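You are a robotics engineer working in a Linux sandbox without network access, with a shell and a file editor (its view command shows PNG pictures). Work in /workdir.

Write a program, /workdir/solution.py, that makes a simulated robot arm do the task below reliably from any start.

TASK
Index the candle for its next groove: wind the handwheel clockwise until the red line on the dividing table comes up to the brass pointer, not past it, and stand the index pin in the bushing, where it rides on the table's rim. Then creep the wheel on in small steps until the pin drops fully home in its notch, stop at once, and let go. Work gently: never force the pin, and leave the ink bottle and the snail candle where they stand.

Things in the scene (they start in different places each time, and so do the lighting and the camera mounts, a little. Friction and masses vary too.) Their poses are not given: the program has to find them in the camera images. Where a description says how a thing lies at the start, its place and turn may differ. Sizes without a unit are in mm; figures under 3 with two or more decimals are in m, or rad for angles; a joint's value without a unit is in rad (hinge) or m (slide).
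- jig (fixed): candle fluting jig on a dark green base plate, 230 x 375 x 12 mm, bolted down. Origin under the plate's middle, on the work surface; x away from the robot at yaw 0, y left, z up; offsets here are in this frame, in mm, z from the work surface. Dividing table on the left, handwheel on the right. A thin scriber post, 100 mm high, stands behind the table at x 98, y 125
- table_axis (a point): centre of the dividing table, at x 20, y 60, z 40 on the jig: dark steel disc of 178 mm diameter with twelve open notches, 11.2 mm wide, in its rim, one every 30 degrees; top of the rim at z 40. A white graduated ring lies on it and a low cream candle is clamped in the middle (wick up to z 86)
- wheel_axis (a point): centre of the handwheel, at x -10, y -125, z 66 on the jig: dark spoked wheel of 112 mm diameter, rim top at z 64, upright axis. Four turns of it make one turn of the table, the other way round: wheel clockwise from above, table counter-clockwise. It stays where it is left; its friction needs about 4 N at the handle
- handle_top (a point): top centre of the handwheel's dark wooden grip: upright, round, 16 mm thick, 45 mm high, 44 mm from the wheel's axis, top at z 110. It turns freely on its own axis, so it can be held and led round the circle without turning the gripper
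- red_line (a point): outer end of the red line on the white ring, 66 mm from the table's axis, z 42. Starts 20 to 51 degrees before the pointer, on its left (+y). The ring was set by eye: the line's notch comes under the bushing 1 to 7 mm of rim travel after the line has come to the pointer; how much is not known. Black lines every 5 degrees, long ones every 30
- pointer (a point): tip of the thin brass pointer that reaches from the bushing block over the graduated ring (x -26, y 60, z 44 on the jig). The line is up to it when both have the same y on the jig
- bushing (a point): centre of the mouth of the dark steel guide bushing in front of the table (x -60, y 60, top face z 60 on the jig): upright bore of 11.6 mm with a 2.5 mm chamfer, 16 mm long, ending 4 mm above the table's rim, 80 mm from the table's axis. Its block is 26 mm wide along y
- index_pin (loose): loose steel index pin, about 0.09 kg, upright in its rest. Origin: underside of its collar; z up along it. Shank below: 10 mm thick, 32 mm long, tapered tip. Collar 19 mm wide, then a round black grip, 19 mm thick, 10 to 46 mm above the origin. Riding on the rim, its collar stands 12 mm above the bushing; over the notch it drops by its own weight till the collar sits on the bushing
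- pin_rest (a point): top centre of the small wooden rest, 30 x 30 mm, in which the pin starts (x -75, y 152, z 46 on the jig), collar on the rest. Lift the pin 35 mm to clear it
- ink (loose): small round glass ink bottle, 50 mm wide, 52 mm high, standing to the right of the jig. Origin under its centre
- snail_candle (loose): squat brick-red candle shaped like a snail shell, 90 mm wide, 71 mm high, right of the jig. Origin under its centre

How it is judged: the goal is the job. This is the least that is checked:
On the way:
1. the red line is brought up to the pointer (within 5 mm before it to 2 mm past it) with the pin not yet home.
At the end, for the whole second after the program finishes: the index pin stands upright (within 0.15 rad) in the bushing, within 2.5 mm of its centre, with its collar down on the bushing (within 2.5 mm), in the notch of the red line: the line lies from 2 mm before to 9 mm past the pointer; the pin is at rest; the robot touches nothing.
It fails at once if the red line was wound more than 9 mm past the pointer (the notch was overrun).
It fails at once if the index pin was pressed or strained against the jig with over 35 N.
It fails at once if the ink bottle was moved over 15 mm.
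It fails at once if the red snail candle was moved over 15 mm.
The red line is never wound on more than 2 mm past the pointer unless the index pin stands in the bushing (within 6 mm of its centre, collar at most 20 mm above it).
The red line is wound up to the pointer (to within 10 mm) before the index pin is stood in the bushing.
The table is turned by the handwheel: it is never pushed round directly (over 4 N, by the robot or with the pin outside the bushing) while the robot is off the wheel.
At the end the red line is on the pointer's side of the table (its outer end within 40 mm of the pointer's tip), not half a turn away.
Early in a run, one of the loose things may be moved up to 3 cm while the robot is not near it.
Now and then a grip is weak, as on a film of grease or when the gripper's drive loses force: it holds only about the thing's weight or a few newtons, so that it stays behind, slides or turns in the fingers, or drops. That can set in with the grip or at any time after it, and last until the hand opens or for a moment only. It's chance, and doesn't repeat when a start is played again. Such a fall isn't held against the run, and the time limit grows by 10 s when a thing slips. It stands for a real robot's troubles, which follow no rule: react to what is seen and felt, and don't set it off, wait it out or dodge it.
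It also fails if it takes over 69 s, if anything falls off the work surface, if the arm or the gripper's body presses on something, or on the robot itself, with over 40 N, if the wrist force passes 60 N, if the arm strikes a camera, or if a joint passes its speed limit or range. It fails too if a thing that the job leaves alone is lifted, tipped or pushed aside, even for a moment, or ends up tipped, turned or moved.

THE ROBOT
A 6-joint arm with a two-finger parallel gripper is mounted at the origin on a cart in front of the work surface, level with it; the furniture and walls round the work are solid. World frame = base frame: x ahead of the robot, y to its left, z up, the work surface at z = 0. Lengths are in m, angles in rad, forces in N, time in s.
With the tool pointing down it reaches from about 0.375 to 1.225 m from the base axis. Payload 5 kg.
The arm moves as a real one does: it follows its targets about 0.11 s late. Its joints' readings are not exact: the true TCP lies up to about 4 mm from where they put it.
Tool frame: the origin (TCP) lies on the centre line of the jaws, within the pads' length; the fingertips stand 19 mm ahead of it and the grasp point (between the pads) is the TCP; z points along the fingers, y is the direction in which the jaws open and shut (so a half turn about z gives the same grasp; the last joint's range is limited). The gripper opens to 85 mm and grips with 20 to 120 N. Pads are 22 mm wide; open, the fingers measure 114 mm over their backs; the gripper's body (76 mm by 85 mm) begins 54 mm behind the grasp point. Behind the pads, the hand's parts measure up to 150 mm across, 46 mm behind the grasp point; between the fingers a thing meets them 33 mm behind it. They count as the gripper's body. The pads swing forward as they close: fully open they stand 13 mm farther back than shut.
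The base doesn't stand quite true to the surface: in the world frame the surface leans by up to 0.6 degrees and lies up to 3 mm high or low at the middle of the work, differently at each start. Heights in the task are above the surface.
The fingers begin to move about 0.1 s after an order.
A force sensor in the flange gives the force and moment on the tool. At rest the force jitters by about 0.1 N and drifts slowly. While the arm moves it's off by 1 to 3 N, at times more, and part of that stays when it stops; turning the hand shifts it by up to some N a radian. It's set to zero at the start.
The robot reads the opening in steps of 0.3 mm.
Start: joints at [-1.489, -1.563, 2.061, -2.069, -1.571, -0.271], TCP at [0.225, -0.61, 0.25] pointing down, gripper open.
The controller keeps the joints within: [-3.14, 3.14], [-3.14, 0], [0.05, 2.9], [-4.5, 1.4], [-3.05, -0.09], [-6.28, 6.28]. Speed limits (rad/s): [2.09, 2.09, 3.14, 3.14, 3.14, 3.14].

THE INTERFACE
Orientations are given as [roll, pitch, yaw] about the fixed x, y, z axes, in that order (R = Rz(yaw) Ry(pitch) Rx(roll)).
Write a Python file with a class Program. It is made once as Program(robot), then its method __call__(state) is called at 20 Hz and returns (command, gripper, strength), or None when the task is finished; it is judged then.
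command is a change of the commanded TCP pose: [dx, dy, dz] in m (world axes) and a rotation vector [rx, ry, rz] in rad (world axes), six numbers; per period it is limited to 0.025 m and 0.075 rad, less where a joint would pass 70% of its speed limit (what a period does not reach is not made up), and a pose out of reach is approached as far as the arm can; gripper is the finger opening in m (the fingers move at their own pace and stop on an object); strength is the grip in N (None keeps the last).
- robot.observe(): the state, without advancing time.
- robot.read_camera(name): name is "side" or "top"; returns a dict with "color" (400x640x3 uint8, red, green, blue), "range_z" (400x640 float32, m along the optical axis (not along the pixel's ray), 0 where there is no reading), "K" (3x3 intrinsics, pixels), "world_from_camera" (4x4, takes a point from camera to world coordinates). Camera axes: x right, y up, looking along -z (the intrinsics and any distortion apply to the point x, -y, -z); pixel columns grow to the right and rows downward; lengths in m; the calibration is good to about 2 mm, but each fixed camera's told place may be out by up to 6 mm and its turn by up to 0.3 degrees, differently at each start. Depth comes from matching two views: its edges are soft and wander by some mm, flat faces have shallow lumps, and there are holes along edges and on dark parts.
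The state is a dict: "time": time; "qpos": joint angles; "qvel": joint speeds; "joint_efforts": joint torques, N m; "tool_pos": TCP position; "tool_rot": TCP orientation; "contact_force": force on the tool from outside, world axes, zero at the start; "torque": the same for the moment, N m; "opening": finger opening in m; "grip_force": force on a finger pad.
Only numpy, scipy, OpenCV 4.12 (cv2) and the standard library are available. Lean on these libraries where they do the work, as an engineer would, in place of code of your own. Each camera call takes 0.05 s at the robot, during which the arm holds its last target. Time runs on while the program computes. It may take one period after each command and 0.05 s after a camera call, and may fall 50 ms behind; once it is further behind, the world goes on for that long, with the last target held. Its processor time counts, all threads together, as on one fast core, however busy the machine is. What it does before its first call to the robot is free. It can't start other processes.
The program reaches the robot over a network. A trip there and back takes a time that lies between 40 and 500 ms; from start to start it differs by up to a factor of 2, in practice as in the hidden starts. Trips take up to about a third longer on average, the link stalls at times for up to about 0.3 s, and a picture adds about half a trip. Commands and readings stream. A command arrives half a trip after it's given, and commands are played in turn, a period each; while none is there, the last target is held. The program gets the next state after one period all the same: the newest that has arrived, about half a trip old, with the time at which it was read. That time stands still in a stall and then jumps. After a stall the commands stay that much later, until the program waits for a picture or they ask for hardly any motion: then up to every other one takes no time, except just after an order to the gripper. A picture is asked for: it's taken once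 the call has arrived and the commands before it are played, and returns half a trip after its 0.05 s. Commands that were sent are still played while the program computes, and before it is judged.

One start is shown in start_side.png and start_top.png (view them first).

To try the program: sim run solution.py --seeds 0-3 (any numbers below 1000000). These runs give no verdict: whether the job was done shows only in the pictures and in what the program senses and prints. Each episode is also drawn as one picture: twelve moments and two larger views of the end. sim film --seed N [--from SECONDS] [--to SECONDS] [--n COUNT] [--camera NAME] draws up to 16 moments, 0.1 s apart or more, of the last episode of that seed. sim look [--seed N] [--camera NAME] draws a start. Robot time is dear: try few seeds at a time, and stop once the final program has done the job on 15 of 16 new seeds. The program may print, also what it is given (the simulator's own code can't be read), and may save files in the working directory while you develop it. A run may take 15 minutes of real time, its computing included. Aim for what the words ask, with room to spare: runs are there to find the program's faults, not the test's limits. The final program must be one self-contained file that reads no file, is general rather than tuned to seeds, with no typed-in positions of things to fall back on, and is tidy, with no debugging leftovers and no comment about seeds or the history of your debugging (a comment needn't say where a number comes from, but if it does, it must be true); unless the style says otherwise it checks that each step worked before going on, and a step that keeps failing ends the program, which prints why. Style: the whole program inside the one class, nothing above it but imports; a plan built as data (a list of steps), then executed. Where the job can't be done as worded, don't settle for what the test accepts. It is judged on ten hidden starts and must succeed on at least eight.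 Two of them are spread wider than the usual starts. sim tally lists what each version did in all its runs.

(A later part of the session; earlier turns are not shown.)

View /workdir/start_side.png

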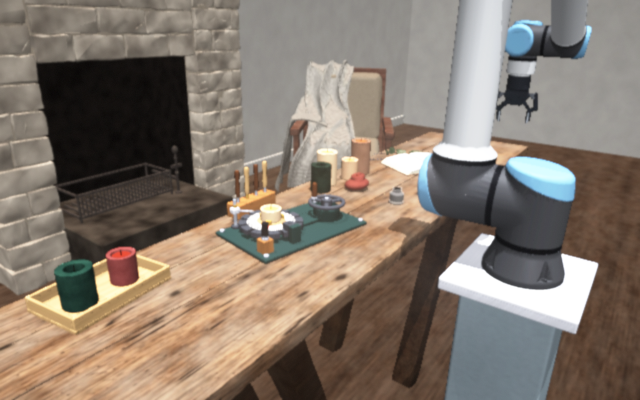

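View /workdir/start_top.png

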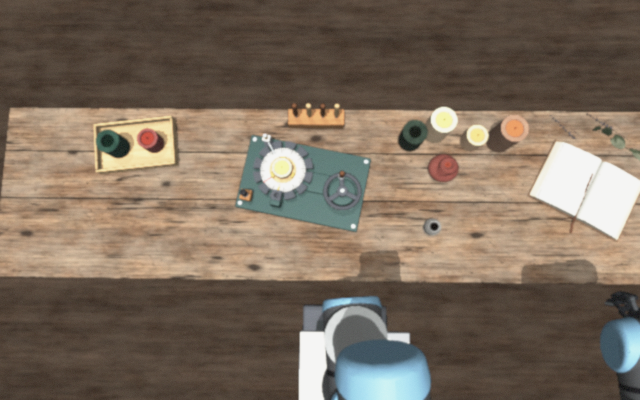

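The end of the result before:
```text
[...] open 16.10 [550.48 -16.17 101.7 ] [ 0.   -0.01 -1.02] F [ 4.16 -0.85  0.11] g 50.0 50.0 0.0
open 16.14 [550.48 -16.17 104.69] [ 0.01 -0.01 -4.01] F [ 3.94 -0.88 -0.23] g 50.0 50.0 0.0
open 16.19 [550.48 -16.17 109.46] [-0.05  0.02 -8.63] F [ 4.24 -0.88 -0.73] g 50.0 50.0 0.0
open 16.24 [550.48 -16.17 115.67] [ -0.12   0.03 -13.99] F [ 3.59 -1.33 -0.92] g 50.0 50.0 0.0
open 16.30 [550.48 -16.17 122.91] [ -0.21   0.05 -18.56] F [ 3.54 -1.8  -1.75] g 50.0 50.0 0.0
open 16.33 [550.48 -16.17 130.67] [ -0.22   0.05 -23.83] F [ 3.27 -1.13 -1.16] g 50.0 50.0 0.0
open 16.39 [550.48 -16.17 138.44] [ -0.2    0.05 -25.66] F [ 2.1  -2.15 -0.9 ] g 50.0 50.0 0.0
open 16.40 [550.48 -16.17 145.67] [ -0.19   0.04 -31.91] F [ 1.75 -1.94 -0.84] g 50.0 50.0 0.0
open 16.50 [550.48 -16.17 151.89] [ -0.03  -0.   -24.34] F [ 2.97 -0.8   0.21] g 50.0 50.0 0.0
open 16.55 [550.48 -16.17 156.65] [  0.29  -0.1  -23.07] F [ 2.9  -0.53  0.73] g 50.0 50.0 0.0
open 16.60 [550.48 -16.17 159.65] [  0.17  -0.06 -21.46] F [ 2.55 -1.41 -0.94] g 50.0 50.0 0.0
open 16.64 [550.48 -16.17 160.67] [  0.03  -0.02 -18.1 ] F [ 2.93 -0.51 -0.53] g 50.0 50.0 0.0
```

View /workdir/pics/film_7_0.png

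```bash
cd /workdir; python3 - <<'E'
import pickle,cv2,numpy as np
L,im,*_=pickle.load(open('d/e6.pk','rb'))
cv2.imwrite('pics/T.png',np.vstack([np.hstack([cv2.resize(d[n][100:300,150:450,::-1],None,fx=3,fy=3,interpolation=cv2.INTER_CUBIC) for n in d]) for t,d in im]))
np.set_printoptions(suppress=True,precision=3)
for tag,st,p,g in L[::6]:
    if st['time']>5: print(tag,st['contact_force'],st['torque'])
E
```

View /workdir/pics/T.png

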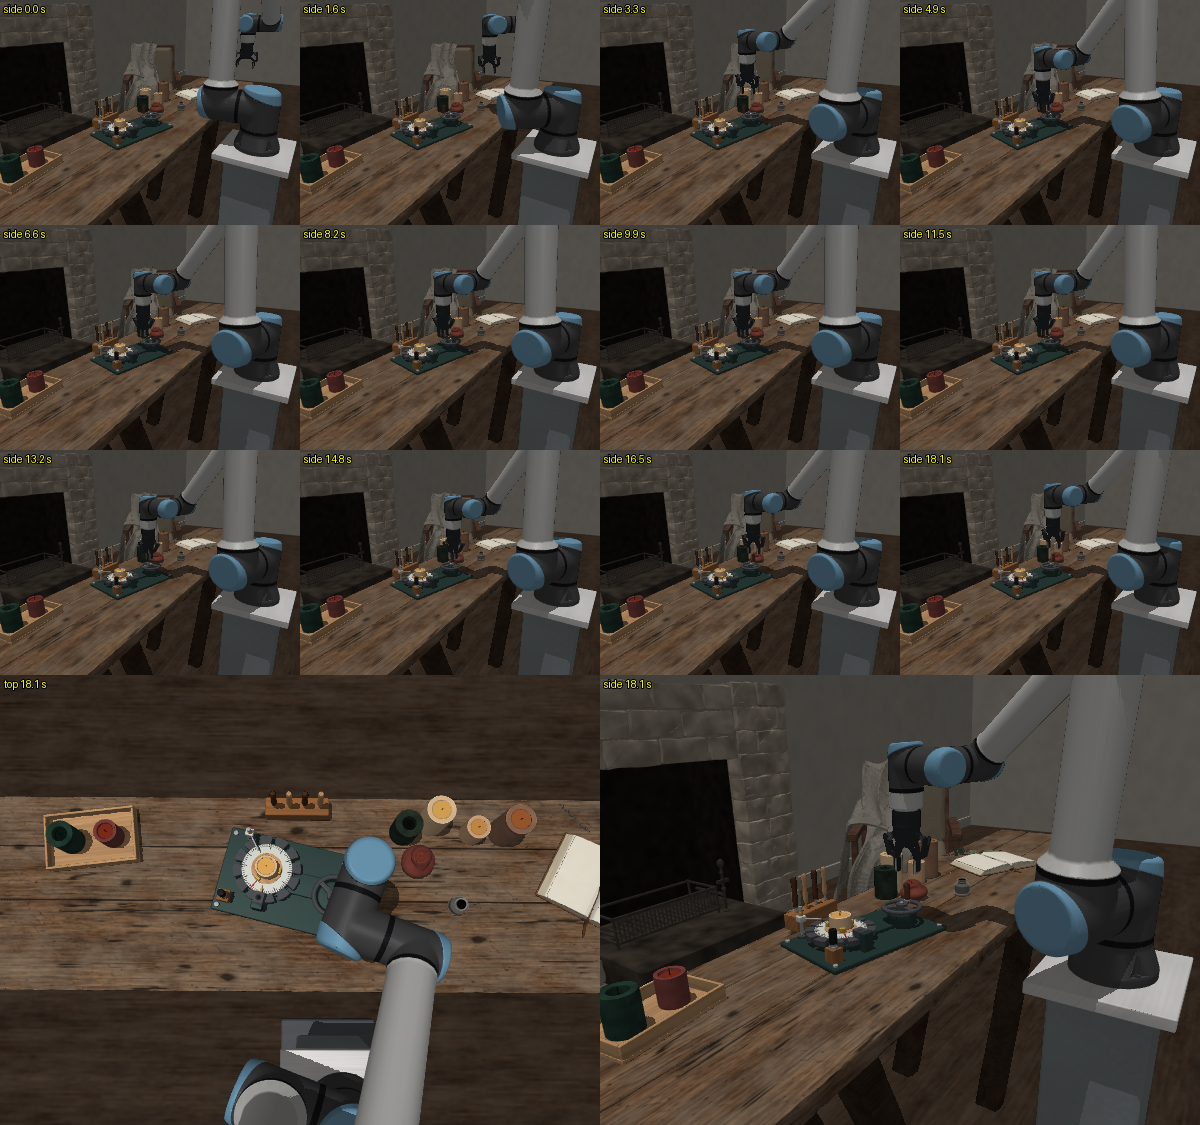

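```text
down [ 2.839 -0.934  0.094] [-0.035 -0.082  0.004]
close [ 3.081 -0.601  0.882] [-0.037 -0.085  0.001]
close [ 3.208 -1.012  0.208] [-0.035 -0.079  0.   ]
close [ 3.003 -1.083  0.275] [-0.042 -0.088 -0.004]
close [ 2.769 -0.88   0.412] [-0.044 -0.077  0.002]
close [-9.004 -1.782 12.141] [-0.22   3.455  0.005]
centre [-9.352 -1.705 11.789] [-0.218  3.414  0.004]
centre [-2.526 -1.962  5.988] [-0.309  1.544  0.003]
centre [ 4.012 -1.736  0.809] [-0.216 -0.187  0.004]
grip [ 3.611 -1.545  0.315] [-0.214 -0.182 -0.007]
grip [ 3.913 -1.621  0.335] [-0.211 -0.186 -0.002]
stiff [ 3.369 -1.705  0.608] [-0.217 -0.143  0.004]
stiff [-2.731 -1.209  6.812] [-0.081  1.683  0.006]
stiff [ 3.442 -1.243  1.253] [-0.126 -0.132 -0.006]
stiff [10.428 -1.292 -5.126] [-0.082 -1.989 -0.   ]
stiff [ 4.025 -1.007  0.898] [ 0.042 -0.253  0.002]
stiff [ 3.51  -0.668  1.065] [ 0.04  -0.166  0.004]
stiff [ 9.417 -2.101 -9.609] [-0.226 -1.757 -0.008]
stiff [ 7.074 -1.52  -5.059] [-0.108 -1.128 -0.003]
stiff [ 3.494 -0.937  1.271] [ 0.046 -0.147 -0.009]
wind [4.378 3.198 0.15 ] [ 1.025 -0.433  0.003]
wind [ 6.047  2.445 -0.542] [ 0.937 -0.94   0.003]
wind [ 8.846  1.802 -3.242] [ 0.749 -1.387  0.007]
wind [ 9.316  1.489 -5.188] [ 0.468 -1.743 -0.002]
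wind [10.285  0.989 -5.879] [ 0.166 -1.992  0.002]
wind [10.685 -1.107 -7.   ] [-0.176 -2.147  0.001]
wind [11.297 -2.727 -7.778] [-0.509 -2.187 -0.005]
wind [10.07  -2.818 -8.359] [-0.79  -2.124 -0.002]
wind [ 9.801 -4.474 -8.758] [-1.04  -2.04  -0.005]
wind [ 9.688 -4.455 -8.556] [-1.24  -1.863 -0.001]
wind [ 9.258 -5.554 -8.137] [-1.384 -1.669 -0.011]
wind [ 8.525 -6.536 -8.297] [-1.463 -1.461 -0.015]
wind [ 8.147 -6.251 -7.893] [-1.442 -1.369 -0.009]
open [ 3.632 -0.654 -0.005] [ 0.017 -0.127  0.001]
open [ 3.671 -0.742 -0.512] [-0.032 -0.106 -0.002]
open [ 3.942 -0.883 -0.226] [-0.04  -0.119 -0.002]
open [ 1.747 -1.939 -0.843] [-0.042 -0.07  -0.007]
```

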